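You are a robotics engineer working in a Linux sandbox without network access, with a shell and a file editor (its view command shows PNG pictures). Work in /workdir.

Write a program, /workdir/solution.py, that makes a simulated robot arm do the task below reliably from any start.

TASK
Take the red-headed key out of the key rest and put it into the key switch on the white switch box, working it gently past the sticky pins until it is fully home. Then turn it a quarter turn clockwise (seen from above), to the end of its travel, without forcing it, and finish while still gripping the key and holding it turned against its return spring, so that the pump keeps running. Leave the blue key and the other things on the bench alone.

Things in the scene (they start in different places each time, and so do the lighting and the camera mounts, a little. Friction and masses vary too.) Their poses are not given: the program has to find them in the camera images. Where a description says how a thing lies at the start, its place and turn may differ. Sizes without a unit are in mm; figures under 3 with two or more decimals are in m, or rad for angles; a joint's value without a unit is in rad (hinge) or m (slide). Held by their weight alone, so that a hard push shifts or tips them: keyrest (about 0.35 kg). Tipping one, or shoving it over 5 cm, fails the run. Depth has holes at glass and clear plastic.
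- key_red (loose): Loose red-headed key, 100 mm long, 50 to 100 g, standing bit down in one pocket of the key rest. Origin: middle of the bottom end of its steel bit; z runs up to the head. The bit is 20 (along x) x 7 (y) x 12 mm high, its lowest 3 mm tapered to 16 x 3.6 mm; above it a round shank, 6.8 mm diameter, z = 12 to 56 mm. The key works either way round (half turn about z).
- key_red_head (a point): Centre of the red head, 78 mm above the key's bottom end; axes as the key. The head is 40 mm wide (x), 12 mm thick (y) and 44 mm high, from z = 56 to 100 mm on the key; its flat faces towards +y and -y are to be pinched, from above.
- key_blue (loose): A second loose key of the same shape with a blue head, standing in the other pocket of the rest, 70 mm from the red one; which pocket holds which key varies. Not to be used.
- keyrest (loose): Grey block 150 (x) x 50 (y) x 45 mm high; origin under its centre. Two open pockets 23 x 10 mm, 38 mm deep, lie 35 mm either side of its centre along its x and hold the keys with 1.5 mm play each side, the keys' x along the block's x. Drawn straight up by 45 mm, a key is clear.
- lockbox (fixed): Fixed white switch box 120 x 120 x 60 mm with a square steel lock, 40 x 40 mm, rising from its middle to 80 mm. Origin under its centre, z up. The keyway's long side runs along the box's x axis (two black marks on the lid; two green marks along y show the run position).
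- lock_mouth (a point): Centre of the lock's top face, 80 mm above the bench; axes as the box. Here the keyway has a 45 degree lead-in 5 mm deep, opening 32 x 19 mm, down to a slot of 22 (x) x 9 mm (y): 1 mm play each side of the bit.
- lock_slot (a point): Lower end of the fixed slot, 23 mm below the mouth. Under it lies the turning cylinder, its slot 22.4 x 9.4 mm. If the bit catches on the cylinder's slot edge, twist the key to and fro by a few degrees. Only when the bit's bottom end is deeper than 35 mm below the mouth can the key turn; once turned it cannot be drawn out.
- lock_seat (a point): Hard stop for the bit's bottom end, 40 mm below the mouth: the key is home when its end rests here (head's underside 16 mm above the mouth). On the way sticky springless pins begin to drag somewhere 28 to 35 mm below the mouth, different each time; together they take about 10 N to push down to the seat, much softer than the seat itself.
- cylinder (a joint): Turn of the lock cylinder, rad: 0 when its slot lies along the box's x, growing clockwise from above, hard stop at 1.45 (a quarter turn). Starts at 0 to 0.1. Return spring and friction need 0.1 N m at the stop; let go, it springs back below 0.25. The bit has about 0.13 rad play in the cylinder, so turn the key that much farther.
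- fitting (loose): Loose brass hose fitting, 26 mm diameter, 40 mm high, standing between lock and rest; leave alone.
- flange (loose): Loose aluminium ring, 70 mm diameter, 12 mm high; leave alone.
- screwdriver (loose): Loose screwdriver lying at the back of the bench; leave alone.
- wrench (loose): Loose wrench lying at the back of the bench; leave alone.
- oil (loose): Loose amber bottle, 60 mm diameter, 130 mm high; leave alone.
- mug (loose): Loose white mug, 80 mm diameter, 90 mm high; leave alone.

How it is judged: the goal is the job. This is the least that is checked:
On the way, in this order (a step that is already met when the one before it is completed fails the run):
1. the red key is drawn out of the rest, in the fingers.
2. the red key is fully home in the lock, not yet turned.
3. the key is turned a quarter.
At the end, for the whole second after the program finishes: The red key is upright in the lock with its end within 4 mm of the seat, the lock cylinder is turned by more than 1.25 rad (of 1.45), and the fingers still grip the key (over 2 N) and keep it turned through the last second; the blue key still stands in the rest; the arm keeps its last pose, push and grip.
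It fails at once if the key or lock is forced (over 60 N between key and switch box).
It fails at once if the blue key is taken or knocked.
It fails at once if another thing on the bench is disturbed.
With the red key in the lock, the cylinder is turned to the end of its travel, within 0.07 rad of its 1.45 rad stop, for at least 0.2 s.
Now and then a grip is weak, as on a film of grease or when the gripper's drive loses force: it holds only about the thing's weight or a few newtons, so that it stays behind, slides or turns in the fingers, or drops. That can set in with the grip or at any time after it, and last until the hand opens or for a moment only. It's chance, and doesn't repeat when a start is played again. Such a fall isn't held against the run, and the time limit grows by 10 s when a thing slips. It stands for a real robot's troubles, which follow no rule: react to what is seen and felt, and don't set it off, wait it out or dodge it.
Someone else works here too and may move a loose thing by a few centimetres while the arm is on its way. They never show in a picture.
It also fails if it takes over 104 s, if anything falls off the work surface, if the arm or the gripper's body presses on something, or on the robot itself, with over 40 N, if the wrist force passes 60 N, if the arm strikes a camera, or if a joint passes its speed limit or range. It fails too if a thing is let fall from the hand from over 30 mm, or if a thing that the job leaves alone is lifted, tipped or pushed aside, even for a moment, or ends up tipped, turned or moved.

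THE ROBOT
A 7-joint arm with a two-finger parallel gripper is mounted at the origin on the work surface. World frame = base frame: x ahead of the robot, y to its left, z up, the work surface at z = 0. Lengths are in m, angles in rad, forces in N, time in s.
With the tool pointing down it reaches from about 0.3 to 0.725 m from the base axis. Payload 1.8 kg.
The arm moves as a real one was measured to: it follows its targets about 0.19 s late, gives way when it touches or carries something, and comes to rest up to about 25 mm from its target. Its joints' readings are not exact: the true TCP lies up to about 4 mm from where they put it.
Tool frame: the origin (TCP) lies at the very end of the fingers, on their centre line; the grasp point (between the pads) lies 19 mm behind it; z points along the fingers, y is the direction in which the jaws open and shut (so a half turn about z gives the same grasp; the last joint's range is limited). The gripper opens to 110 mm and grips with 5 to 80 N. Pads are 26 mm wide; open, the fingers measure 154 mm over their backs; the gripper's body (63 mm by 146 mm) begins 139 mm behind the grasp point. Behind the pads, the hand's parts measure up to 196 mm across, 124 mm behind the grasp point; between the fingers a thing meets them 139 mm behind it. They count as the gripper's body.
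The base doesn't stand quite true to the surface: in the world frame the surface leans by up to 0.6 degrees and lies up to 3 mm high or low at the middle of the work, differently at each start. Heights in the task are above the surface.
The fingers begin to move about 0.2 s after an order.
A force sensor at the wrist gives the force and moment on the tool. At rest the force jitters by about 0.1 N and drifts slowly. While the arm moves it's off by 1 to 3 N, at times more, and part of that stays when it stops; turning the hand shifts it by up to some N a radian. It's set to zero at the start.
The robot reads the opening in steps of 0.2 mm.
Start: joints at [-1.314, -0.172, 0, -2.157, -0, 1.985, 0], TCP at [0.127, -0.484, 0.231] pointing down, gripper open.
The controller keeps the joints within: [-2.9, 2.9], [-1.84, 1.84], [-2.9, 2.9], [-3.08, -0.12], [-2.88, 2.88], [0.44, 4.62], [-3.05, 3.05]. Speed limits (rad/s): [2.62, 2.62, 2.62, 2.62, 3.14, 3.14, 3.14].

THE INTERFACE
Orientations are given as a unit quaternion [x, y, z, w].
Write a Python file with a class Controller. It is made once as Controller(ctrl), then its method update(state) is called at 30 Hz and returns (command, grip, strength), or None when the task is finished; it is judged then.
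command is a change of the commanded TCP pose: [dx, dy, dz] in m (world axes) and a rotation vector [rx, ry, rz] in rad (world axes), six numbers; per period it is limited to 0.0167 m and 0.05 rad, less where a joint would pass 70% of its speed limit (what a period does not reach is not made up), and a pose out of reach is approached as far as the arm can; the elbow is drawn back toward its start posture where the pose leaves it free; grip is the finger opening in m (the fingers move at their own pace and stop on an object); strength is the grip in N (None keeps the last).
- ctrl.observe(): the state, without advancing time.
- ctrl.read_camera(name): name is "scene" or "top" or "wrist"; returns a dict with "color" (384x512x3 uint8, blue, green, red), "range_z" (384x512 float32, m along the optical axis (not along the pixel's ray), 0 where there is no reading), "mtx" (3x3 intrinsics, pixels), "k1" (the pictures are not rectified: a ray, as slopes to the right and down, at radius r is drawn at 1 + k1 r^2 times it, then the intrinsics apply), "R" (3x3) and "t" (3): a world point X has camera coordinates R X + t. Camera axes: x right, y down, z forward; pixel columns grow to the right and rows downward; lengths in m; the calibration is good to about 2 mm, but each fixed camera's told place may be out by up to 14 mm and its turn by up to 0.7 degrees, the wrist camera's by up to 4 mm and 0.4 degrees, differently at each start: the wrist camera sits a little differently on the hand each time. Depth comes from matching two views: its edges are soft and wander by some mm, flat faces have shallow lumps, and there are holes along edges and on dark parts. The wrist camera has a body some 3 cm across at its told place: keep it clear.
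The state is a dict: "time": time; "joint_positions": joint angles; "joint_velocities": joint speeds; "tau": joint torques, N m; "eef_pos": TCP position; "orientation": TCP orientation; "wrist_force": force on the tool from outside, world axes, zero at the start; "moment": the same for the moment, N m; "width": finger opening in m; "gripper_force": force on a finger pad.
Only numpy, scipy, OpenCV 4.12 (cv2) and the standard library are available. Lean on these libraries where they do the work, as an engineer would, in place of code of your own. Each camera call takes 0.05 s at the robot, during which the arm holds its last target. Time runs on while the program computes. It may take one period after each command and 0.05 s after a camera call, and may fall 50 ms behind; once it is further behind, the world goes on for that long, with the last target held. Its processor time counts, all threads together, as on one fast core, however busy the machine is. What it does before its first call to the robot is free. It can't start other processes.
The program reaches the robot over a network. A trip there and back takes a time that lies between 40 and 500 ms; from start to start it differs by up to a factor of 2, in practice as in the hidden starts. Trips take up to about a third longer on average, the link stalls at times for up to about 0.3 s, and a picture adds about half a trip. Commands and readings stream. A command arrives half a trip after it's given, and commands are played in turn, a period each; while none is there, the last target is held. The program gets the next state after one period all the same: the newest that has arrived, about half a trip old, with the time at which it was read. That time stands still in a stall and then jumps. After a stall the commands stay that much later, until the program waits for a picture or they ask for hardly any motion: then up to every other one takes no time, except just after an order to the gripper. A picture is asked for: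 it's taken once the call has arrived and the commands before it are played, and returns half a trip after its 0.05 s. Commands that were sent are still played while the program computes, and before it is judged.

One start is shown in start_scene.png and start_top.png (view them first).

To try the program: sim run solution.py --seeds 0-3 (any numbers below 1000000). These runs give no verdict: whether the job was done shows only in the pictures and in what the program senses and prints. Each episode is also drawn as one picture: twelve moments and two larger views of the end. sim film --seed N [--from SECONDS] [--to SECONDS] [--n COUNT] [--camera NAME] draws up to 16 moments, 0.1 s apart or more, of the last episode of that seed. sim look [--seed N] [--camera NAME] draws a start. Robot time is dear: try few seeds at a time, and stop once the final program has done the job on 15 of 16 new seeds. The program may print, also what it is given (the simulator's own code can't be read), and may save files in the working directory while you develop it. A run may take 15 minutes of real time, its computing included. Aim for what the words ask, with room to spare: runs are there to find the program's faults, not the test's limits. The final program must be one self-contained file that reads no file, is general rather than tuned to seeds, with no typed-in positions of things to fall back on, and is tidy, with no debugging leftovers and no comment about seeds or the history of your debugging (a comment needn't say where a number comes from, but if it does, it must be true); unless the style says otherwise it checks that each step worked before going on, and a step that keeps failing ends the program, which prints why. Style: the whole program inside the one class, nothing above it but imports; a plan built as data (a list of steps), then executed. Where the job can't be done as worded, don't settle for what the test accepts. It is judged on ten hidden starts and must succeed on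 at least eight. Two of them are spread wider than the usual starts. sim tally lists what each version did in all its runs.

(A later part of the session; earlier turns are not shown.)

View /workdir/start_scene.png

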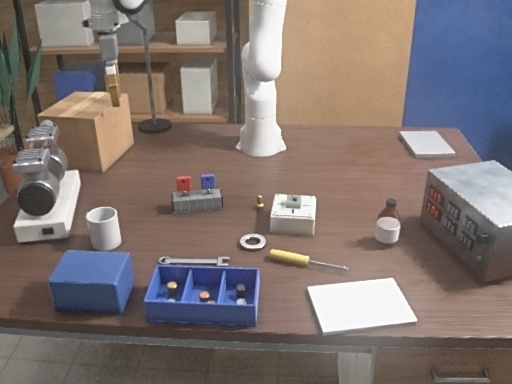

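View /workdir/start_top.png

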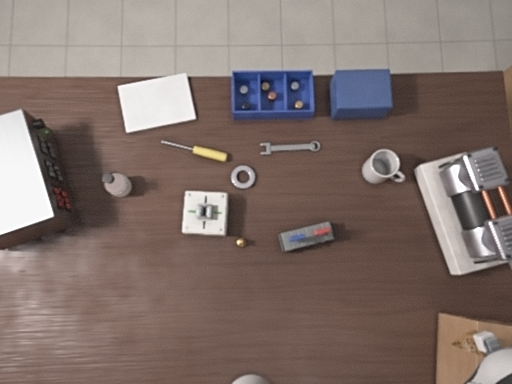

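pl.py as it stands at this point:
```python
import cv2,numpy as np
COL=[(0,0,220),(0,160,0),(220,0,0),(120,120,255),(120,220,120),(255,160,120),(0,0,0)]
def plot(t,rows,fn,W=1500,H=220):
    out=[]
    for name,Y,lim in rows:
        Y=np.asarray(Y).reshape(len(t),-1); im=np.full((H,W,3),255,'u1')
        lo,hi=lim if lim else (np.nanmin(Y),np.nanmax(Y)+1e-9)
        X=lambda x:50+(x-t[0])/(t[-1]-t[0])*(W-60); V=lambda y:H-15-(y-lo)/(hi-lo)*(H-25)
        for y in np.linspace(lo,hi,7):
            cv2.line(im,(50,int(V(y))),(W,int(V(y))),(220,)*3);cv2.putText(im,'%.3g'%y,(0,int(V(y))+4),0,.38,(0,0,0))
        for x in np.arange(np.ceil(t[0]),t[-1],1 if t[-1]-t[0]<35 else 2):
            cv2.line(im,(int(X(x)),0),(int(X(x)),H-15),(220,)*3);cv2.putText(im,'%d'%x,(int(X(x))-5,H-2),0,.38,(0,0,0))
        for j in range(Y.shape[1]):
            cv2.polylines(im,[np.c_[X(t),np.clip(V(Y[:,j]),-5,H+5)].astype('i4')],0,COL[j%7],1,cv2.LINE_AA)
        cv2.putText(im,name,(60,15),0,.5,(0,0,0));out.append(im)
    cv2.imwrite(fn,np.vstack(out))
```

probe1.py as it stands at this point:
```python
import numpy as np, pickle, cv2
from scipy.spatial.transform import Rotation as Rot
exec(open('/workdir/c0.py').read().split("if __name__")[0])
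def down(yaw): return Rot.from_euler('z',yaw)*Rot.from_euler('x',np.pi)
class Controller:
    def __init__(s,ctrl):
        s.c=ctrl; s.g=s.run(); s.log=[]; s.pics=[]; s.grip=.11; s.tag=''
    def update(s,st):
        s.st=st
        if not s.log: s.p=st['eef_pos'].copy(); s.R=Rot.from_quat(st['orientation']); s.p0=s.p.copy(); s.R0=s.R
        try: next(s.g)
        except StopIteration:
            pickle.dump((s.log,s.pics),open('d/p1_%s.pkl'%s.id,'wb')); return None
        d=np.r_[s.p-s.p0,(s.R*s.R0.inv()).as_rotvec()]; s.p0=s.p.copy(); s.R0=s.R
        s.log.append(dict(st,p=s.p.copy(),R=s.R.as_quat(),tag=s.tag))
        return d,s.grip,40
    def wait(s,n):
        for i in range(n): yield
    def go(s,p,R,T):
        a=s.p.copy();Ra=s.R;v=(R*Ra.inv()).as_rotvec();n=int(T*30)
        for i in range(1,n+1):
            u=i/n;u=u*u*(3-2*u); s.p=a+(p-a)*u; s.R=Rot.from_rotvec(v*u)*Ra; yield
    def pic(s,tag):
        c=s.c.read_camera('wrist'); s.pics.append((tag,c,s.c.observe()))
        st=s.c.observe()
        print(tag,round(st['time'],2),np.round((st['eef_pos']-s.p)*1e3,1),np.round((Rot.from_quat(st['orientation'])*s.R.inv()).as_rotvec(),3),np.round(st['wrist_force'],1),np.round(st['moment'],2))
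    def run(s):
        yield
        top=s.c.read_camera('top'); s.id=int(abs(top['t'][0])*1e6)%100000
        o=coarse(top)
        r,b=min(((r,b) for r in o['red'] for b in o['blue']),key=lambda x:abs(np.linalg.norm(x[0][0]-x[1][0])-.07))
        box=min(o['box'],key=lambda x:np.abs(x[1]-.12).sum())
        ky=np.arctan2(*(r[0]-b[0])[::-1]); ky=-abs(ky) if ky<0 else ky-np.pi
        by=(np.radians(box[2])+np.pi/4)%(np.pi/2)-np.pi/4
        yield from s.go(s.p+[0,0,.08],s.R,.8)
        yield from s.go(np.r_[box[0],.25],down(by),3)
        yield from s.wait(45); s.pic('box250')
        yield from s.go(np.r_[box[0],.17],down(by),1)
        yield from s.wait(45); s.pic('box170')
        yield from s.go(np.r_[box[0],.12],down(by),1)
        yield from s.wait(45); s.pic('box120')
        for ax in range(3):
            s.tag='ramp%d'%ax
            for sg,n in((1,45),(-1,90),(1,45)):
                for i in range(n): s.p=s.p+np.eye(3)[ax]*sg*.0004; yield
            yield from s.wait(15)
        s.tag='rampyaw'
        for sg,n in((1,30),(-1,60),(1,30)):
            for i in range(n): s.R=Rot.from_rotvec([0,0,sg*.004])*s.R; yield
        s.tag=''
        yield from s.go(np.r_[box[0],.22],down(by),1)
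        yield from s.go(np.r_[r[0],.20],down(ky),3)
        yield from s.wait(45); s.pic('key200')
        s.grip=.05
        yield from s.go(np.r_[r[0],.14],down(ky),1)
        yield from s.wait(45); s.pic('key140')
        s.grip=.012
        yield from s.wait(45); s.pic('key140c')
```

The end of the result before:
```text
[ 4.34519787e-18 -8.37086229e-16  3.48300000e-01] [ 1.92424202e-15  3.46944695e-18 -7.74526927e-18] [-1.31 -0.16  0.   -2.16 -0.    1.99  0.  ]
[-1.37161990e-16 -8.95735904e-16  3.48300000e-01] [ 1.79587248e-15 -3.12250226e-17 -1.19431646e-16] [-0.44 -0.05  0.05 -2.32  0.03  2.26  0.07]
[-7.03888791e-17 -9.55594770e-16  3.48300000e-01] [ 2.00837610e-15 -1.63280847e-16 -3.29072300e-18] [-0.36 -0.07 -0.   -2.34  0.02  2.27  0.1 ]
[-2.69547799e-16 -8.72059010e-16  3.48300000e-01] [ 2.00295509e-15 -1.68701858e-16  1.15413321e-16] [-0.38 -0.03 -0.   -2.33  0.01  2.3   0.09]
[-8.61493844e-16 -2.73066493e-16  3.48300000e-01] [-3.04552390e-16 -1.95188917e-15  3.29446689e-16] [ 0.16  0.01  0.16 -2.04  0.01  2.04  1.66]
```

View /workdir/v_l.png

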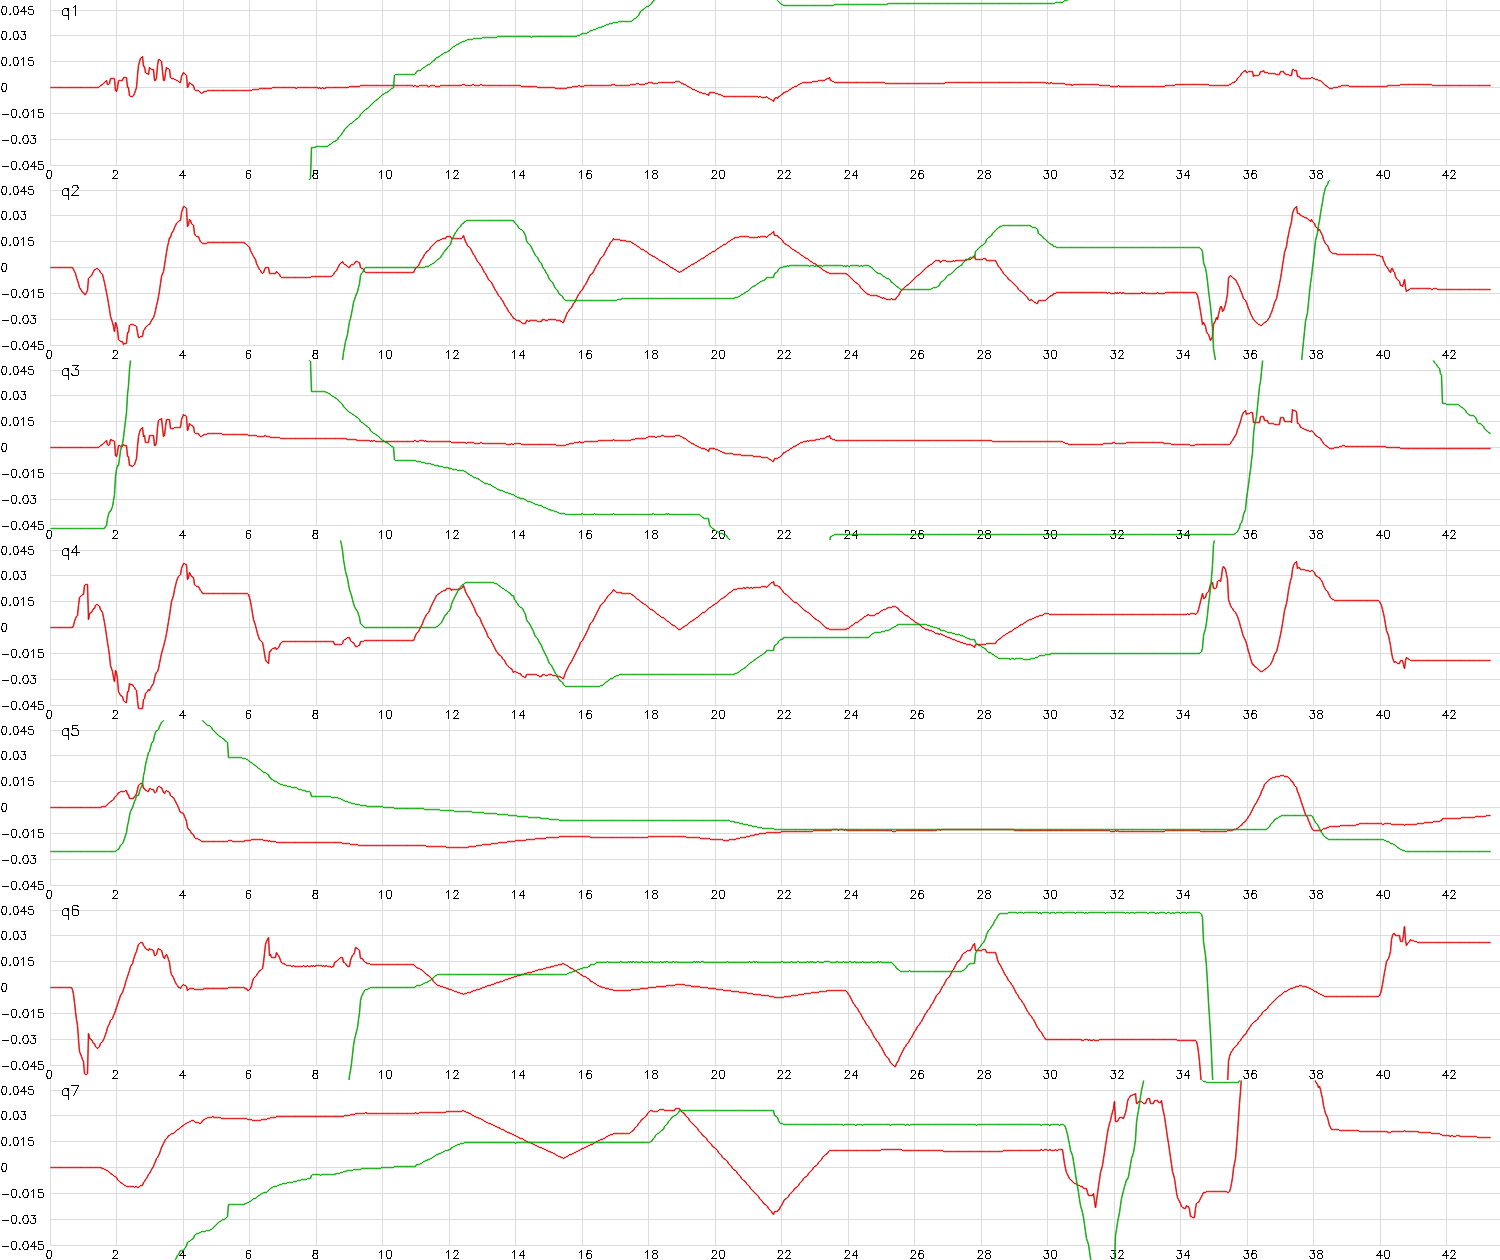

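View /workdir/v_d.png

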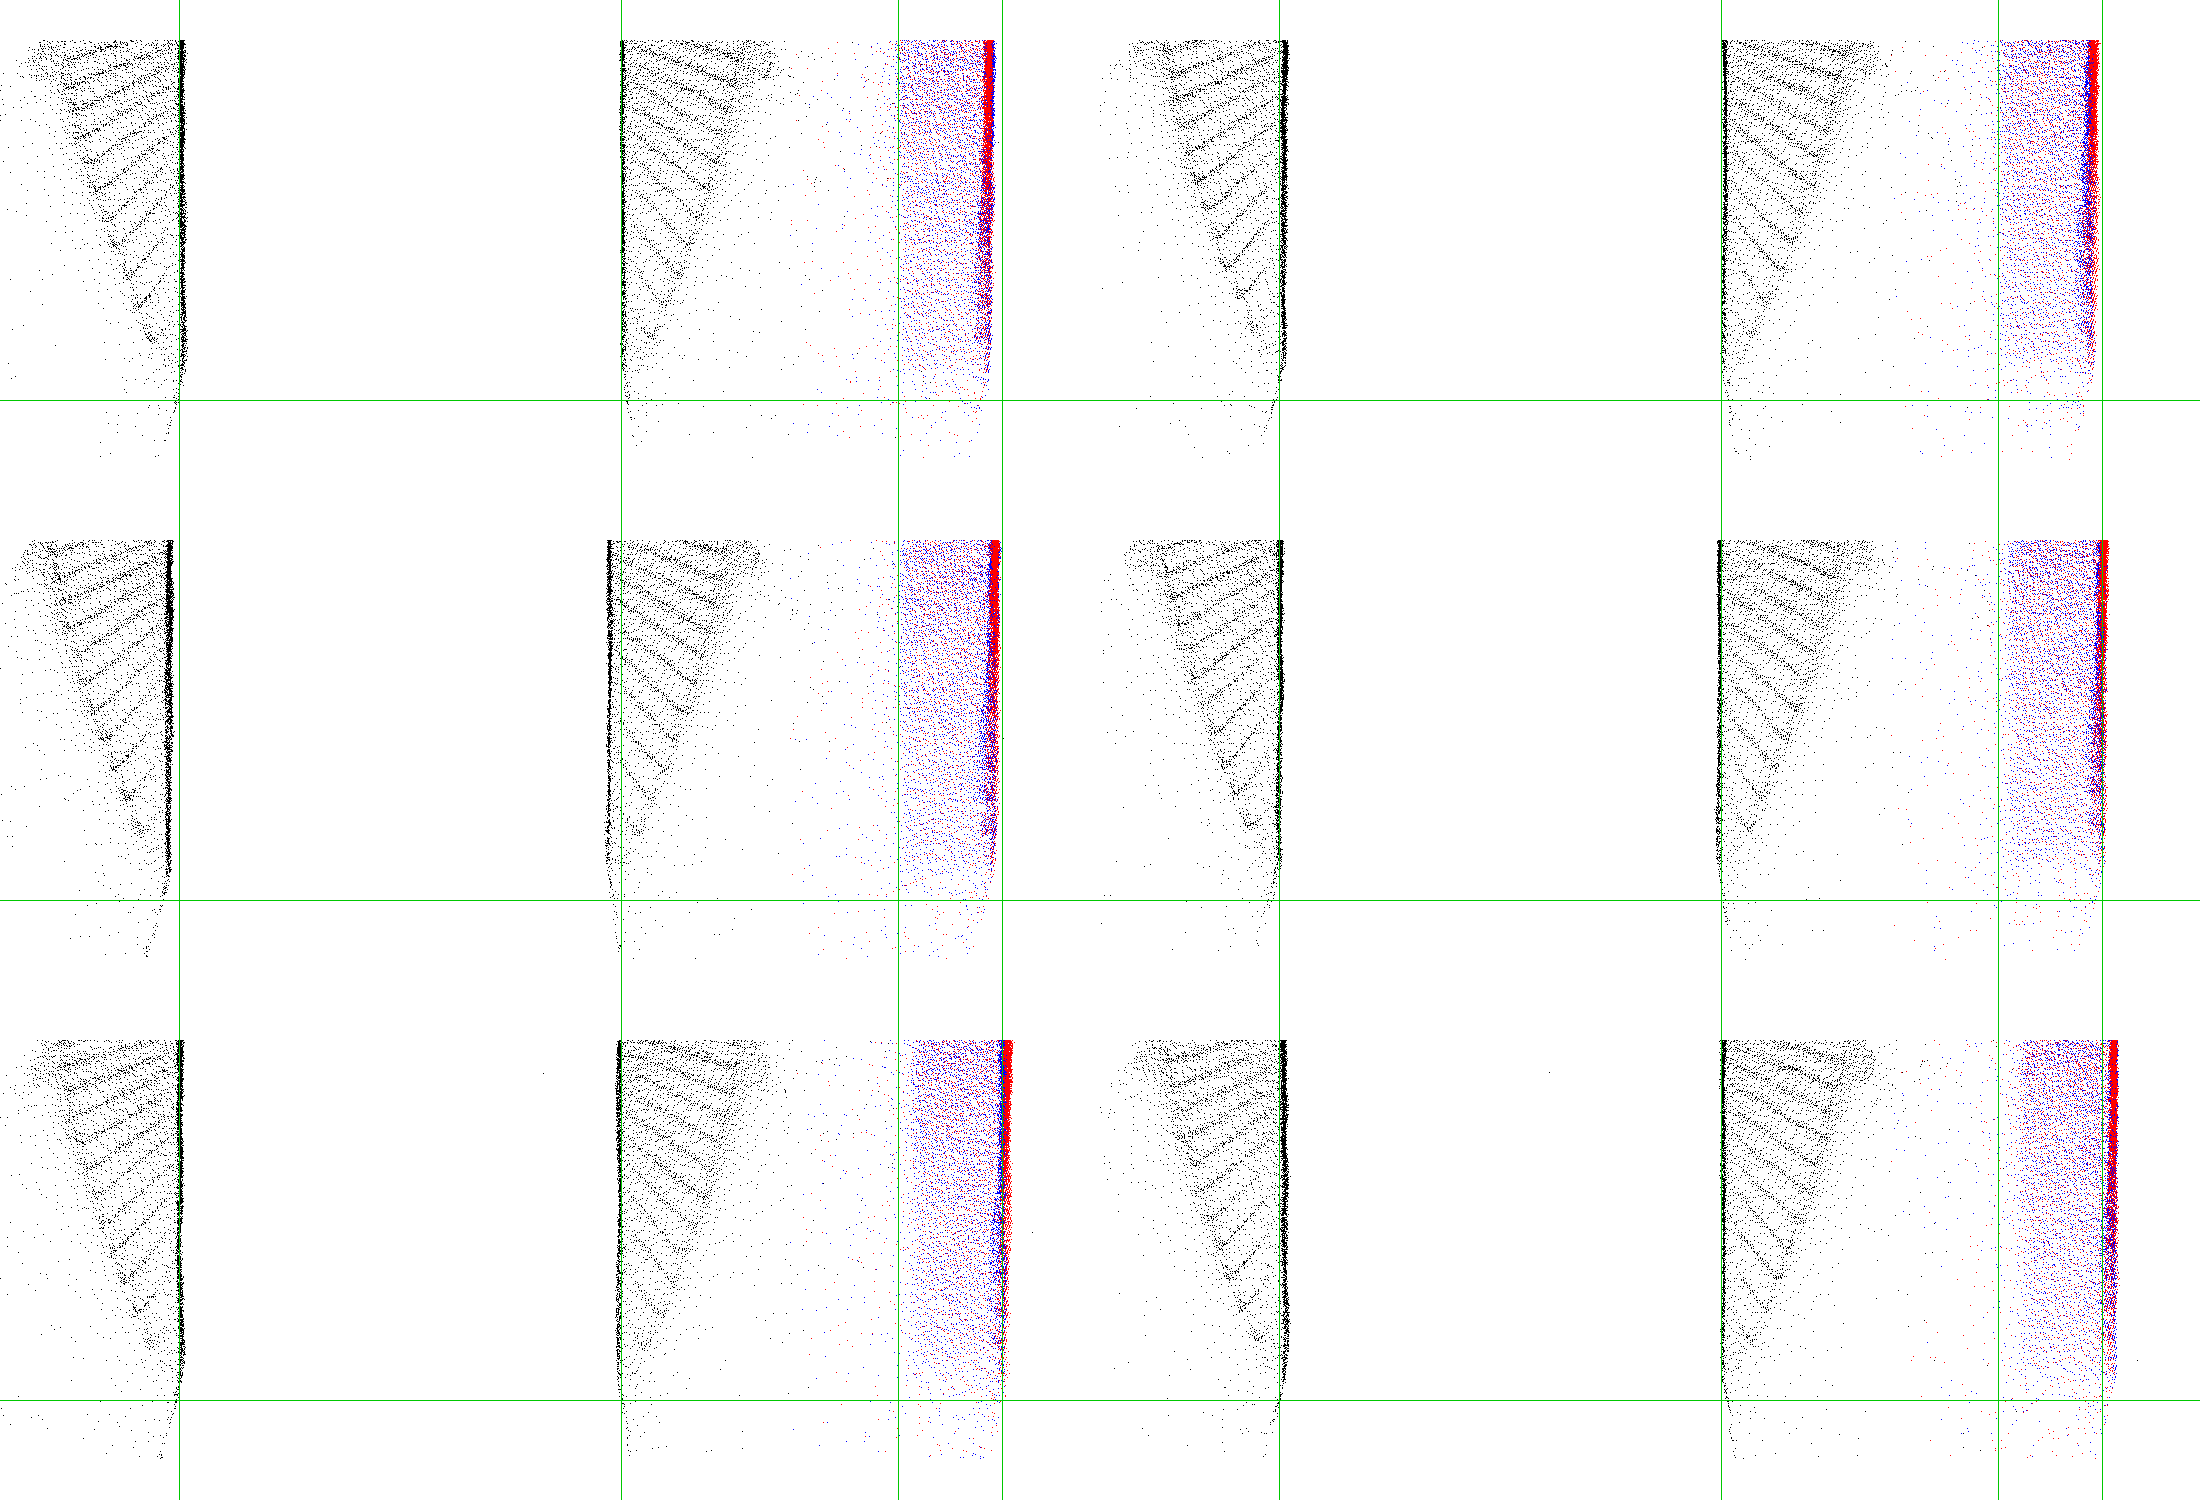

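```bash
cd /workdir; python3 - <<'E'
s=open('probe1.py').read()
s=s[:s.index("        yield from s.go(s.p+[0,0,.08]")]
s=s.replace("p1_","p2_")
s+='''        yield from s.go(s.p+[0,0,.08],s.R,.8)
        yield from s.go(np.r_[r[0],.2],down(ky),3)
        s.tag='x'
        for k,(A,B,per) in enumerate([(.004,.0,6),(.008,0,6),(.006,.03,6),(.006,.03,10),(.008,.04,4),(.005,.02,15)]):
            yield from s.go(np.r_[r[0]+[.02*(k%2),.02*(k%2)],.17+.04*(k%2)],down(ky),.8)
            yield from s.wait(30)
            p=s.p.copy();R=s.R
            for i in range(60):
                w=2*np.pi*i/per; e=min(1,i/5,(59-i)/15)
                s.p=p+e*A*np.array([np.sin(w),np.cos(w),np.sin(w+2.3)]); s.R=Rot.from_rotvec(e*B*np.array([np.sin(w),np.cos(w),np.sin(w)])*.7)*R
                yield
            yield from s.wait(25)
'''
open('probe2.py','w').write(s)
E
sim run probe2.py --seeds 0; sed -e 's/p1_/p2_/' -e '/^im=/d' -e '/v_w/d' v1.py > v2.py; python3 v2.py
```

View /workdir/v_l.png

```text
seed 0: ran (33.77 s)
  peaks (forces smoothed over 0.04 s; joint_speed as a share of its limit): {'wrist_N': 2.01, 'joint_speed': 0.28}
seed 0 drawn, picture: /workdir/pics/film_9_0.png
1 run
```

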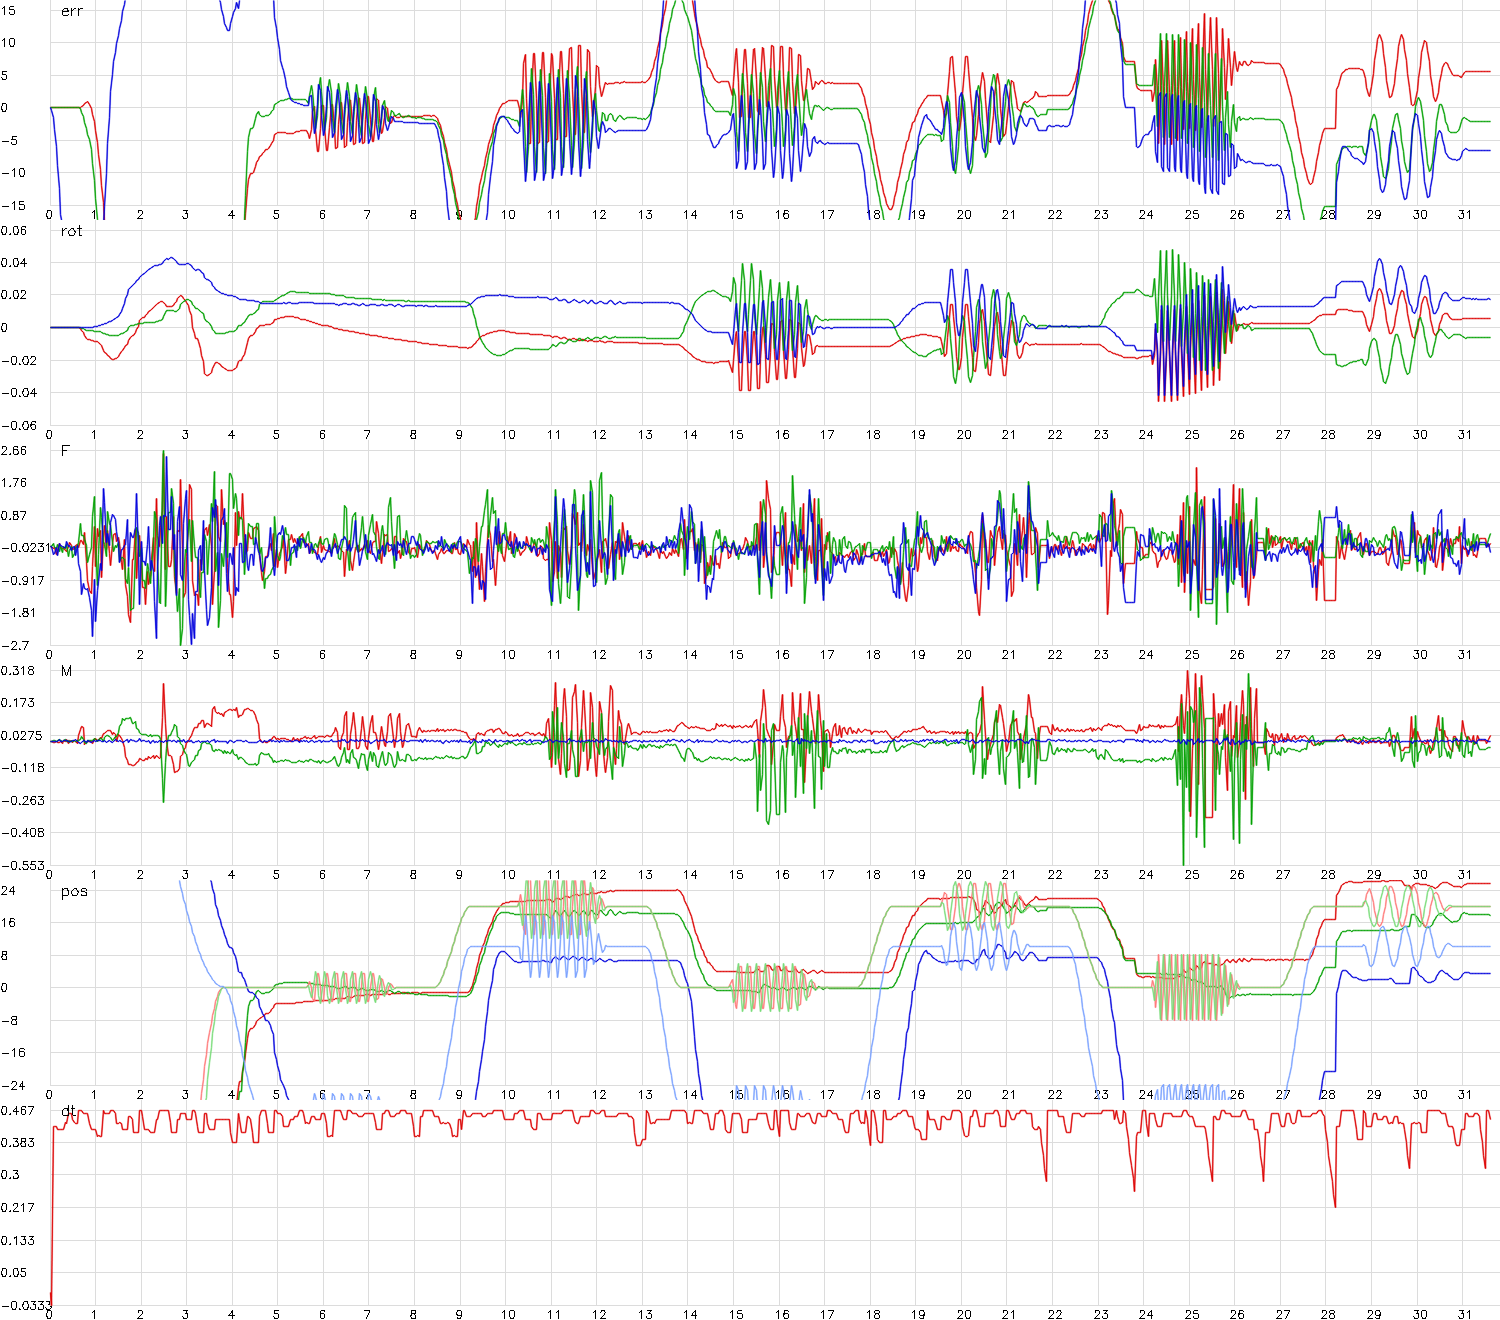

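```bash
cd /workdir; cat > solution.py <<'E'
from collections import deque

import cv2
import numpy as np
from scipy.spatial.transform import Rotation


class Controller:
    DT = 1 / 30
    KEY_LENGTH = 0.100
    HEAD = np.array([0.040, 0.012, 0.044])
    KEY_SPACING = 0.070
    LID_HEIGHT = 0.060
    MOUTH_ABOVE_LID = 0.020
    SEAT_DEPTH = 0.040
    GRIP_DEPTH = 0.042
    OPENING = 0.046
    STRENGTH = 50.0
    LAG = 21

    def __init__(self, ctrl):
        self.ctrl = ctrl
        self.plan = [self.survey, self.measure_lock, self.grip_key, self.draw_key, self.carry_key, self.insert_key, self.turn_key]
        self.runner = self.execute()
        self.ref = None
        self.trim = np.zeros(6)
        self.servo = np.zeros(6)
        self.dither = 0.0
        self.shake = 0.0
        self.tick = 0
        self.refs = deque(maxlen=30)
        self.trims = deque([np.zeros(6)], maxlen=self.LAG)
        self.states = deque(maxlen=90)
        self.opening = 0.11
        self.strength = self.STRENGTH
        self.tare = np.zeros(6)
        self.eye_shift = np.zeros(3)
        self.ray_tables = {}

    def update(self, state):
        self.sense(state)
        if self.ref is None:
            self.ref = np.r_[self.pos, self.yaw_of(self.rot), 0, 0]
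            self.sent = (self.pos, self.rot)
        try:
            next(self.runner)
        except StopIteration:
            return None
        return self.command(), self.opening, self.strength

    def execute(self):
        for step in self.plan:
            self.step = step.__name__
            r = yield from step()
            self.say("done", r)
            if r: return

    def say(self, *a):
        print(f"{self.state['time']:5.1f} {self.step}:", *a)

    def sense(self, state):
        self.state = state
        self.states.append(state)
        self.pos = np.array(state["eef_pos"])
        self.rot = Rotation.from_quat(state["orientation"])

    def wrench(self, n=4):
        return np.mean([np.r_[s["wrist_force"], s["moment"]] for s in list(self.states)[-n:]], 0) - self.tare

    def zero_wrench(self):
        self.tare = self.tare + self.wrench(10)

    @staticmethod
    def orientation(angles):
        return Rotation.from_euler("ZYX", np.asarray(angles) + [0, 0, np.pi])

    @staticmethod
    def yaw_of(rot):
        y = rot.as_matrix()[:, 1]
        return np.arctan2(y[0], -y[1])

    @staticmethod
    def wrap(angle, period=2 * np.pi):
        return (angle + period / 2) % period - period / 2

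    def error(self, refs):
        refs = np.atleast_2d(refs)
        return np.c_[refs[:, :3] - self.pos, (self.orientation(refs[:, 3:]) * self.rot.inv()).as_rotvec()]

    def command(self):
        self.tick += 1
        self.refs.append(self.ref.copy())
        errors = self.error(np.array(self.refs))
        error = np.clip(0, errors.min(0), errors.max(0))
        self.trim += self.servo * 2.0 * self.DT * (error - (self.trim - self.trims[0]))
        self.trim = np.clip(self.trim, -np.repeat([0.035, 0.1], 3), np.repeat([0.035, 0.1], 3))
        self.trims.append(self.trim.copy())
        self.shake += np.clip(self.dither - self.shake, -0.15, 0.15)
        phase = 2 * np.pi * self.tick / 6 + np.array([0, 1.57, 2.3, 0, 1.57, 0])
        offset = self.trim + self.shake * np.repeat([0.005, 0.014], 3) * np.sin(phase)
        pos = self.ref[:3] + offset[:3]
        rot = Rotation.from_rotvec(offset[3:]) * self.orientation(self.ref[3:])
        step = np.r_[pos - self.sent[0], (rot * self.sent[1].inv()).as_rotvec()]
        step /= max(1, np.linalg.norm(step[:3]) / 0.016, np.linalg.norm(step[3:]) / 0.048)
        self.sent = (self.sent[0] + step[:3], Rotation.from_rotvec(step[3:]) * self.sent[1])
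        return step

    def wait(self, seconds):
        for _ in range(round(seconds / self.DT)):
            yield

    def move(self, pos, yaw=None, speed=0.25, precise=False):
        start = self.ref.copy()
        goal = np.r_[pos, start[3] if yaw is None else yaw, 0, 0]
        span = goal - start
        n = int(np.ceil(max(np.linalg.norm(span[:3]) / speed, np.linalg.norm(span[3:]) / 0.8, 0.3) / self.DT))
        self.servo[:] = precise
        self.dither = float(precise)
        for u in np.arange(1, n + 1) / n:
            self.ref = start + span * u * u * (3 - 2 * u)
            yield

    def settle(self, tol=0.001, timeout=4.0):
        self.servo[:] = 1
        self.dither = 1.0
        good = 0
        for i in range(round(timeout / self.DT)):
            e = self.error(self.ref)[0]
            good = good + 1 if np.linalg.norm(e[:2]) < tol and abs(e[2]) < 1.5 * tol and np.abs(e[3:]).max() < 12 * tol else 0
            if good >= 6:
                break
            yield
        self.say("settle", round(i / 30, 1), (e * 1e3).round(1), (self.trim * 1e3).round(1))

    def still(self):
        self.servo[:] = 0
        self.dither = 0.0
        yield from self.wait(0.3)

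    def look(self, name="wrist"):
        cam = self.ctrl.read_camera(name)
        self.sense(self.ctrl.observe())
        if name not in self.ray_tables:
            h, w = cam["range_z"].shape
            pixels = np.mgrid[:h, :w][::-1].reshape(2, -1).T.astype(np.float32)
            slopes = cv2.undistortPoints(pixels[:, None], cam["mtx"], np.array([cam["k1"], 0, 0, 0]))
            self.ray_tables[name] = np.c_[slopes[:, 0], np.ones(h * w)].reshape(h, w, 3)
        rays = self.ray_tables[name] @ cam["R"]
        eye = -cam["R"].T @ cam["t"]
        if name == "wrist":
            eye = eye + self.rot.apply(self.eye_shift)
        depth = np.where(cam["range_z"] > 0, cam["range_z"], np.nan)
        b, g, r = cv2.split(cam["color"].astype(np.float32))
        return dict(eye=eye, rays=rays, points=eye + rays * depth[..., None],
                    red=(r > 1.55 * g) & (r > 1.55 * b) & (r > 60) & (np.abs(g - b) < 0.15 * r),
                    blue=(b > 1.35 * r) & (b > 1.2 * g), green=(g - np.maximum(r, b)) / (g + 10),
                    bright=np.minimum(np.minimum(r, g), b))

    @staticmethod
    def blobs(mask, least):
        n, labels, stats, _ = cv2.connectedComponentsWithStats(mask.astype(np.uint8))
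        return [labels == i for i in range(1, n) if stats[i, cv2.CC_STAT_AREA] >= least]

    @staticmethod
    def on_level(view, mask, z):
        rays = view["rays"][mask]
        return (view["eye"] + rays * ((z - view["eye"][2]) / rays[:, 2:]))[:, :2]

    def survey(self):
        view = self.look("top")
        points = view["points"]
        reach = np.hypot(points[..., 0], points[..., 1])
        zone = (reach > 0.25) & (reach < 0.78) & (points[..., 0] > 0.1)
        flat = points[zone & (np.abs(points[..., 2]) < 0.04)][::7]
        design = np.c_[flat[:, :2], np.ones(len(flat))]
        keep = np.ones(len(flat), bool)
        for tol in (0.015, 0.008, 0.004, 0.004):
            plane = np.linalg.lstsq(design[keep], flat[keep, 2], rcond=None)[0]
            keep = np.abs(design @ plane - flat[:, 2]) < tol
        height = points[..., 2] - points[..., :2] @ plane[:2] - plane[2]
        heads = zone & (height > 0.06) & (height < 0.125)
        reds, blues = ([points[m][:, :2].mean(0) for m in self.blobs(view[c] & heads, 6)] for c in ("red", "blue"))
        red, blue = min(((r, b) for r in reds for b in blues), key=lambda p: abs(np.linalg.norm(p[0] - p[1]) - self.KEY_SPACING))
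        self.key_xy, self.key_yaw = red, np.arctan2(*(red - blue)[::-1])
        lids = (zone & (height > 0.045) & (height < 0.09)).astype(np.uint8)
        lids = cv2.morphologyEx(cv2.morphologyEx(lids, cv2.MORPH_CLOSE, np.ones((3, 3))), cv2.MORPH_OPEN, cv2.getStructuringElement(cv2.MORPH_ELLIPSE, (13, 13)))
        rects = [cv2.minAreaRect(points[(m & zone)][:, :2].astype(np.float32) * 1000) for m in self.blobs(lids, 500)]
        centre, size, angle = min(rects, key=lambda r: np.abs(np.array(r[1]) - 120).sum())
        self.mouth = np.r_[np.array(centre) / 1000, 0.08]
        self.lock_yaw = self.wrap(np.radians(angle), np.pi / 2)
        self.say(red, blue, centre, size, self.lock_yaw)
        yield

    def calibrate_eye(self, view):
        p = self.rot.inv().apply(view["points"][150:].reshape(-1, 3) - self.pos)
        p = p[(p[:, 2] > -0.07) & (p[:, 2] < -0.015) & (np.abs(p[:, 0]) < 0.03)]
        half = self.state["width"] / 2
        pads = p[(np.abs(p[:, 0]) < 0.006) & (np.abs(np.abs(p[:, 1]) - half) < 0.008)]
        y = (np.median(pads[pads[:, 1] > 0, 1]) + np.median(pads[pads[:, 1] < 0, 1])) / 2
        x = np.percentile(p[np.abs(p[:, 1] - y) > half + 0.002, 0], 75) - 0.013
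        self.eye_shift = self.eye_shift - [x, y, 0]
        self.say("eye", self.eye_shift * 1e3)

    def find_lock(self, view):
        points = view["points"]
        near = np.linalg.norm(points[..., :2] - self.mouth[:2], axis=2) < 0.075
        lid = near & (np.abs(points[..., 2] - self.LID_HEIGHT) < 0.014)
        z = np.median(points[lid][:, 2])
        marks = self.on_level(view, view["green"] > 0.1, z)
        marks = marks[np.linalg.norm(marks - self.mouth[:2], axis=1) < 0.08]
        centre, size, angle = cv2.minAreaRect(marks.astype(np.float32) * 1000)
        vx, vy = cv2.fitLine(marks.astype(np.float32), cv2.DIST_L2, 0, 1e-4, 1e-4)[:2, 0]
        self.say("lock", centre, size, z, np.arctan2(-vx, vy))
        return np.r_[np.array(centre) / 1000, z + self.MOUTH_ABOVE_LID], self.wrap(np.arctan2(-vx, vy), np.pi)

    def measure_lock(self):
        yield from self.move(self.ref[:3] + [0, 0, 0.07])
        yield from self.move(np.r_[self.mouth[:2], 0.24], self.lock_yaw)
        yield from self.move(np.r_[self.mouth[:2], 0.15], speed=0.12)
        yield from self.wait(0.4)
        self.calibrate_eye(self.look())
        self.mouth, self.lock_yaw = self.find_lock(self.look())

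    def find_key(self, view):
        points = view["points"]
        mask = max(self.blobs(view["red"] & ~(points[..., 2] < 0.03), 50), key=np.sum)
        core = points[cv2.erode(mask.astype(np.uint8), np.ones((5, 5))) > 0]
        top = np.nanpercentile(core[:, 2], 65)
        face = mask & (points[..., 2] > top - 0.006)
        xy = self.on_level(view, face, top)
        vx, vy = cv2.fitLine(xy.astype(np.float32), cv2.DIST_L2, 0, 1e-4, 1e-4)[:2, 0]
        yaw = self.ref[3] + self.wrap(np.arctan2(vy, vx) - self.ref[3], np.pi)
        axis = np.array([np.cos(yaw), np.sin(yaw)])
        centre = xy.mean(0)
        centre = centre + axis * (np.percentile((self.on_level(view, mask, top) - centre) @ axis, 1) + 0.0195)
        self.say("key", centre, top, yaw, len(xy))
        return np.r_[centre, top], yaw

    def grip_key(self):
        yaw = self.lock_yaw + self.wrap(self.key_yaw - self.lock_yaw, np.pi)
        yield from self.move(self.ref[:3] + [0, 0, 0.04])
        self.opening = self.OPENING
        yield from self.move(np.r_[self.key_xy, 0.19], yaw)
        yield from self.move(np.r_[self.key_xy, 0.145], speed=0.1)
        yield from self.wait(0.4)
        top, yaw = self.find_key(self.look())
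        yield from self.move(top + [0, 0, 0.015], yaw, precise=True)
        yield from self.settle(0.002)
        yield from self.move(top - [0, 0, self.GRIP_DEPTH], speed=0.06, precise=True)
        yield from self.settle()
        yield from self.still()
        top, yaw = self.find_key(self.look())
        self.zero_wrench()
        self.opening = 0.0
        yield from self.wait(1.5)
        self.tip = self.rot.inv().apply(top - [0, 0, self.KEY_LENGTH] - self.pos)
        self.tip[1] = 0
        self.say(self.tip, self.state["width"], self.state["gripper_force"], self.wrench().round(2))
        self.look()

    def draw_key(self):
        yield from self.move(self.ref[:3] + [0, 0, 0.055], speed=0.04)
        yield from self.move(np.r_[self.ref[:2], 0.195], speed=0.1)
        self.look()

    def carry_key(self):
        yaw = self.lock_yaw - 0.04
        hover = self.mouth - self.orientation([yaw, 0, 0]).apply(self.tip)
        yield from self.move(np.r_[hover[:2], self.ref[2]], yaw, speed=0.2)
        yield from self.move(hover + [0, 0, 0.012], speed=0.06, precise=True)
        yield from self.settle()
        yield from self.still()
        self.look()
        yield from self.wait(0.3)
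        self.zero_wrench()

    def depth(self):
        return self.mouth[2] - (self.pos + self.rot.apply(self.tip))[2]

    def insert_key(self):
        for i in range(330):
            w = self.wrench()
            self.ref[2] -= np.clip(0.0009 * (20 - w[2]), -0.01, 0.016) * self.DT
            free = self.depth() < 0.0 and np.linalg.norm(w[:3]) < 2
            self.servo[:] = np.array([free, free, 0, 1, 1, free])
            if not free:
                self.trim[:2] += 0.0005 * w[:2] * self.DT
            if i % 15 == 0: self.say(round(self.depth() * 1e3, 1), w.round(2))
            if w[2] > 17 and self.states[-15]["eef_pos"][2] - self.pos[2] < 0.0003:
                break
            yield
        self.look()

    def turn_key(self):
        self.servo[:] = 0
        self.ref[2] += 0.010
        start = self.ref[3]
        for i in range(500):
            w = self.wrench()
            turned = self.wrap(self.lock_yaw - self.yaw_of(self.rot))
            self.ref[3] -= self.DT * np.clip(2 * (1.45 - (self.lock_yaw - self.ref[3])), 0.04, 0.6)
            if i % 15 == 0: self.say(round(turned, 3), round(self.lock_yaw - self.ref[3], 3), round(self.depth() * 1e3, 1), w.round(2), self.state["width"], self.state["gripper_force"])
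            if abs(w[5]) > 0.25:
                break
            yield
        yield from self.wait(1.5)
        self.say(self.wrench().round(2))
        self.look()
E
cat > dev.py <<'E'
import pickle,os,json
exec(open('/workdir/solution.py').read())
Base=Controller
class Spy:
    def __init__(s,c,o): s.c=c;s.o=o
    def observe(s): return s.c.observe()
    def read_camera(s,n):
        c=s.c.read_camera(n); s.o.pics.append((s.o.step,n,c,s.c.observe(),s.o.eye_shift.copy()))
        if s.o.id is None: s.o.id=int(abs(c['t'][0])*1e6)%100000; print('id',s.o.id)
        return c
class Controller(Base):
    def __init__(s,c):
        s.pics=[];s.log=[];s.id=None
        super().__init__(Spy(c,s))
    def update(s,st):
        try: r=super().update(st)
        except Exception:
            s.dump(); raise
        s.log.append(dict(st,ref=s.ref.copy(),trim=s.trim.copy(),step=s.step,tare=s.tare.copy()))
        if r is None: s.dump()
        return r
    def dump(s): pickle.dump((s.log,s.pics),open('d/r_%s.pkl'%s.id,'wb'))
E
cat > vr.py <<'E'
import pickle,sys,cv2,numpy as np
from pl import plot
from scipy.spatial.transform import Rotation as Rot
log,pics=pickle.load(open('d/r_%s.pkl'%sys.argv[1],'rb'))
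im=[]
for p in pics:
    if p[1]!='wrist':continue
    a=cv2.resize(p[2]['color'][120:360,160:320],None,fx=2,fy=2,interpolation=cv2.INTER_CUBIC);d=p[2]['range_z'][120:360,160:320]
    x=cv2.applyColorMap(np.clip((d-.15)/.2*255,0,255).astype('u1'),cv2.COLORMAP_TURBO);x[d==0]=0
    cv2.putText(a,'%s %.1f'%(p[0],p[3]['time']),(3,15),0,.5,(0,255,255))
    im.append(np.vstack([a,cv2.resize(x,None,fx=2,fy=2,interpolation=0)]))
cv2.imwrite('v_w.png',np.hstack(im[-7:]))
if len(sys.argv)>2: log=[l for l in log if float(sys.argv[2])<l['time']<float(sys.argv[3])]
g=lambda k:np.array([l[k] for l in log])
t=g('time');R=Rot.from_euler('ZYX',g('ref')[:,3:]+[0,0,np.pi])
plot(t,[('err',(g('eef_pos')-g('ref')[:,:3])*1e3,(-15,15)),('rot',(Rot.from_quat(g('orientation'))*R.inv()).as_rotvec(),(-.06,.06)),('F',g('wrist_force'),None),('Mz',g('moment')[:,2],None),('z',np.c_[g('eef_pos')[:,2],g('ref')[:,2]]*1e3,(40,220)),('grip',np.c_[g('gripper_force'),g('width')*1e3],(0,60))],'v_l.png')
E
sim run dev.py --seeds 0-1
```

```text
seed 0: ran (39.73 s, 0.05 s of it while the program computed)
  peaks (forces smoothed over 0.04 s; joint_speed as a share of its limit): {'wrist_N': 18.61, 'joint_speed': 0.5}
  printed:
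    id 14784
      0.4 survey: [0.52652078 0.17286822] [0.50995711 0.24030686] (466.32208251953125, -184.88491821289062) (115.7105941772461, 118.19617462158203) -0.5244791500756518
      0.5 survey: done None
      4.4 measure_lock: eye [ 2.36683109 -1.12613822  0.        ]
      5.2 measure_lock: lock (458.8729248046875, -189.54124450683594) (92.89824676513672, 5.422729015350342) 0.06422313218115783 -0.4979882
      5.2 measure_lock: done None
      8.4 grip_key: key [0.51922182 0.16628213] 0.11356888252567233 -1.3509479761123657 679
     12.8 grip_key: settle 4.0 [ 0.6  1.3 -0.7  5.   2.8  2.9] [-4.3  1.3  6.  15.3 -1.1  4.8]
     16.1 grip_key: settle 2.4 [ 0.   0.1 -0.9 -2.2  4.  -2.1] [ 0.6  2.   1.2 11.3 -2.3  0.8]
     17.1 grip_key: key [0.5183236  0.16731191] 0.11292329790667978 -1.3757860660552979 792
     18.6 grip_key: [-0.00132926  0.          0.05846743] 0.009996 49.99810788590402 [-0.41  0.43  0.76 -0.01  0.22  0.  ]
     19.1 grip_key: done None
     21.9 draw_key: done None
     28.4 carry_key: settle 4.0 [-1.3  0.8  0.4  0.1  5.  -1.1] [-2.2  1.6  5.6  7.8  3.3  5. ]
     29.8 carry_key: done None
     29.8 insert_key: -12.1 [0.05 0.01 0.05 0.   0.   0.  ]
     30.3 insert_key: -12.1 [ 0.02 -0.11  0.13 -0.   -0.    0.01]
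     30.9 insert_key: -11.8 [ 0.11  0.04  0.27 -0.   -0.01  0.  ]
     31.3 insert_key: -6.3 [ 0.46  0.24 -0.   -0.   -0.03 -0.  ]
     31.8 insert_key: 1.0 [-0.66  0.46  3.91  0.19  0.37  0.01]
     32.4 insert_key: 1.5 [-2.44  0.92  8.6   0.49  1.1   0.01]
     32.8 insert_key: 2.1 [-3.69  1.53 14.61  0.81  1.75  0.02]
     34.0 insert_key: done None
     34.0 turn_key: 0.043 0.06 2.4 [-4.49  1.77 18.36  0.95  2.11  0.03] 0.009996 49.998459052652606
     34.5 turn_key: 0.045 0.36 2.1 [-4.68  1.77 18.04  0.88  2.07  0.03] 0.009996 49.99855576548981
     35.0 turn_key: 0.19 0.66 2.2 [-5.33  0.88 14.08  0.55  2.28  0.07] 0.009996 49.996478571549716
     35.5 turn_key: 0.497 0.96 2.3 [-7.17 -1.08 15.53  0.02  2.89  0.13] 0.009996 50.001938406040836
     36.0 turn_key: 0.782 1.245 5.1 [-3.65  0.6  12.28  0.33  1.64  0.27] 0.009996 50.00119412572859
     37.5 turn_key: [-5.54 -0.23 14.7   0.06  2.5   0.24]
     38.2 turn_key: done None
seed 1: ran (57.01 s, 0.11 s of it while the program computed)
  peaks (forces smoothed over 0.04 s; joint_speed as a share of its limit): {'wrist_N': 20.52, 'joint_speed': 0.56}
  printed:
    id 26361
      0.6 survey: [ 0.44237836 -0.02130277] [ 0.43576512 -0.09177942] (474.3260192871094, 268.09649658203125) (123.91761779785156, 119.66192626953125) 0.422291561809953
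      0.7 survey: done None
      6.4 measure_lock: eye [1.89783886 2.51645199 0.        ]
      7.3 measure_lock: lock (487.18634033203125, 247.77914428710938) (4.686792373657227, 92.24842834472656) 0.06296578274026271 -2.7094088
      7.3 measure_lock: done None
     10.7 grip_key: key [ 0.45545874 -0.03842043] 0.11081412784756517 1.4882642030715942 691
     12.2 grip_key: settle 1.2 [ 0.2  0.5  1.9 -3.   4.5 -1.1] [  3.4  -2.2   0.9 -14.9 -16.9  18.4]
     17.2 grip_key: settle 4.0 [-1.3 -0.7  1.5 -1.4  2.5  0.9] [-1.1 -0.   5.3 -9.3 -6.2  1.1]
     18.5 grip_key: key [ 0.4554824  -0.03609074] 0.10984227223231313 1.464351773262024 1330
     19.9 grip_key: [0.00188571 0.         0.05848068] 0.009996 49.99810318589485 [-0.65  0.07  1.1   0.05  0.25  0.  ]
     20.8 grip_key: done None
     23.9 draw_key: done None
     30.1 carry_key: settle 4.0 [-2.6  0.9  2.5  6.5  5.2  6.2] [-3.7 -2.2  7.4 -3.5 -3.8  2.3]
     31.6 carry_key: done None
     31.6 insert_key: -11.9 [ 0.02 -0.04 -0.04  0.   -0.   -0.  ]
     32.2 insert_key: -11.8 [-0.05 -0.02 -0.04 -0.    0.   -0.  ]
     32.5 insert_key: -11.9 [-0.06 -0.07 -0.08  0.    0.    0.  ]
     33.2 insert_key: -6.5 [-0.42 -0.07  0.01  0.01 -0.02  0.  ]
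     33.6 insert_key: -1.0 [-0.39  0.23  0.33  0.01 -0.03  0.  ]
     34.2 insert_key: 0.7 [-1.53 -1.19  4.93 -0.46  0.63  0.01]
     34.7 insert_key: 1.1 [-2.75 -2.1  10.49 -0.84  1.21  0.02]
     35.1 insert_key: 1.5 [-3.76 -2.79 15.74 -1.13  1.75  0.03]
     36.3 insert_key: done None
     36.3 turn_key: 0.046 0.06 1.8 [-4.38 -2.92 18.13 -1.23  1.97  0.03] 0.009996 49.99976220526605
     36.8 turn_key: 0.046 0.36 1.8 [-4.96 -3.05 20.73 -1.3   2.15  0.04] 0.009996 49.999731639559286
     37.3 turn_key: 0.17 0.66 1.6 [-4.32 -3.63 15.79 -1.49  1.95  0.07] 0.009996 50.001022706178446
     37.8 turn_key: 0.448 0.96 1.7 [-3.08 -4.25 14.38 -1.82  1.53  0.09] 0.009996 50.0088673135042
     38.3 turn_key: 0.757 1.245 4.0 [-0.35 -0.81  6.12  0.05  0.39  0.02] 0.009996 49.99900869408407
     38.7 turn_key: 0.966 1.377 4.4 [-2.63 -3.11 13.75 -1.16  1.28  0.24] 0.009996 50.03523420346028
     39.3 turn_key: 1.245 1.424 3.6 [-3.28 -3.   14.87 -1.17  1.18  0.16] 0.009996 50.024553715731486
     39.8 turn_key: 1.341 1.445 3.4 [-2.77 -3.09 14.88 -1.13  1.06  0.15] 0.009996 50.020322623548175
     40.3 turn_key: 1.39 1.465 3.3 [-2.41 -3.13 14.62 -1.1   0.96  0.13] 0.009996 50.01707658305429
     40.8 turn_key: 1.412 1.485 3.3 [-2.29 -3.34 14.45 -1.09  0.9   0.13] 0.009996 50.016056111588156
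     41.2 turn_key: 1.431 1.505 3.3 [-1.91 -3.47 14.5  -1.11  0.88  0.12] 0.009996 50.01530065608051
     41.8 turn_key: 1.453 1.525 3.3 [-2.41 -3.34 14.84 -1.1   0.87  0.12] 0.009996 50.01475125835043
     42.2 turn_key: 1.469 1.545 3.3 [-2.37 -3.51 14.86 -1.11  0.87  0.12] 0.009996 50.01376050959337
     42.8 turn_key: 1.493 1.565 3.2 [-2.33 -3.29 14.75 -1.08  0.84  0.11] 0.009996 50.01279333817934
     43.3 turn_key: 1.512 1.585 3.2 [-2.38 -3.25 14.54 -1.06  0.81  0.11] 0.009996 50.011857057261295
     43.8 turn_key: 1.533 1.605 3.2 [-2.11 -3.43 14.48 -1.03  0.81  0.11] 0.009996 50.01154785924882
     44.3 turn_key: 1.552 1.625 3.2 [-2.12 -3.43 14.64 -1.02  0.77  0.11] 0.009996 50.01041631170665
     44.8 turn_key: 1.573 1.645 3.2 [-1.94 -3.22 14.24 -0.97  0.77  0.1 ] 0.009996 50.009404319400474
     45.3 turn_key: 1.592 1.665 3.2 [-2.   -3.1  14.42 -0.93  0.69  0.09] 0.009996 50.0083627536245
     45.8 turn_key: 1.613 1.685 3.2 [-1.7  -3.17 14.23 -0.85  0.65  0.09] 0.009996 50.00758407751975
     46.3 turn_key: 1.634 1.705 3.2 [-1.93 -2.87 14.17 -0.84  0.63  0.08] 0.009996 50.00671852543789
     46.8 turn_key: 1.653 1.725 3.2 [-1.75 -2.78 13.83 -0.73  0.54  0.08] 0.009996 50.0058402040127
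     47.2 turn_key: 1.669 1.745 3.2 [-1.54 -2.31 13.72 -0.67  0.54  0.08] 0.009996 50.00525535055658
     47.8 turn_key: 1.694 1.765 3.2 [-1.25 -2.15 13.54 -0.58  0.43  0.08] 0.009996 50.00419663077082
     48.3 turn_key: 1.713 1.785 3.2 [-0.79 -2.14 13.2  -0.54  0.37  0.08] 0.009996 50.00369071303794
     48.7 turn_key: 1.731 1.805 3.2 [-1.03 -2.11 12.73 -0.49  0.29  0.07] 0.009996 50.00337889228676
     49.3 turn_key: 1.754 1.825 3.2 [-0.52 -1.94 12.52 -0.45  0.24  0.06] 0.009996 50.002829794583334
     49.8 turn_key: 1.774 1.845 3.2 [-0.76 -2.24 12.19 -0.46  0.23  0.07] 0.009996 50.00283847290859
     50.2 turn_key: 1.791 1.865 3.2 [-0.7  -1.99 11.77 -0.41  0.16  0.06] 0.009996 50.00263350462603
     50.8 turn_key: 1.813 1.885 3.2 [-0.71 -1.97 11.54 -0.4   0.12  0.06] 0.009996 50.002660164412305
     51.3 turn_key: 1.834 1.905 3.2 [-0.53 -1.48 10.94 -0.38  0.12  0.05] 0.009996 50.00231397577636
     51.8 turn_key: 1.854 1.925 3.2 [-0.55 -1.42 10.6  -0.35  0.07  0.05] 0.009996 50.002096887349126
     52.3 turn_key: 1.874 1.945 3.2 [-0.41 -1.61 10.08 -0.33  0.03  0.04] 0.009996 50.00195020034653
     52.8 turn_key: 1.896 1.965 3.2 [-0.53 -1.48  9.72 -0.32  0.01  0.04] 0.009996 50.001980258357435
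     54.5 turn_key: [-0.64 -1.51  9.75 -0.3   0.03  0.03]
     55.3 turn_key: done None
seed 0 drawn, picture: /workdir/pics/film_11_0.png
seed 1 drawn, picture: /workdir/pics/film_11_1.png
2 run
```

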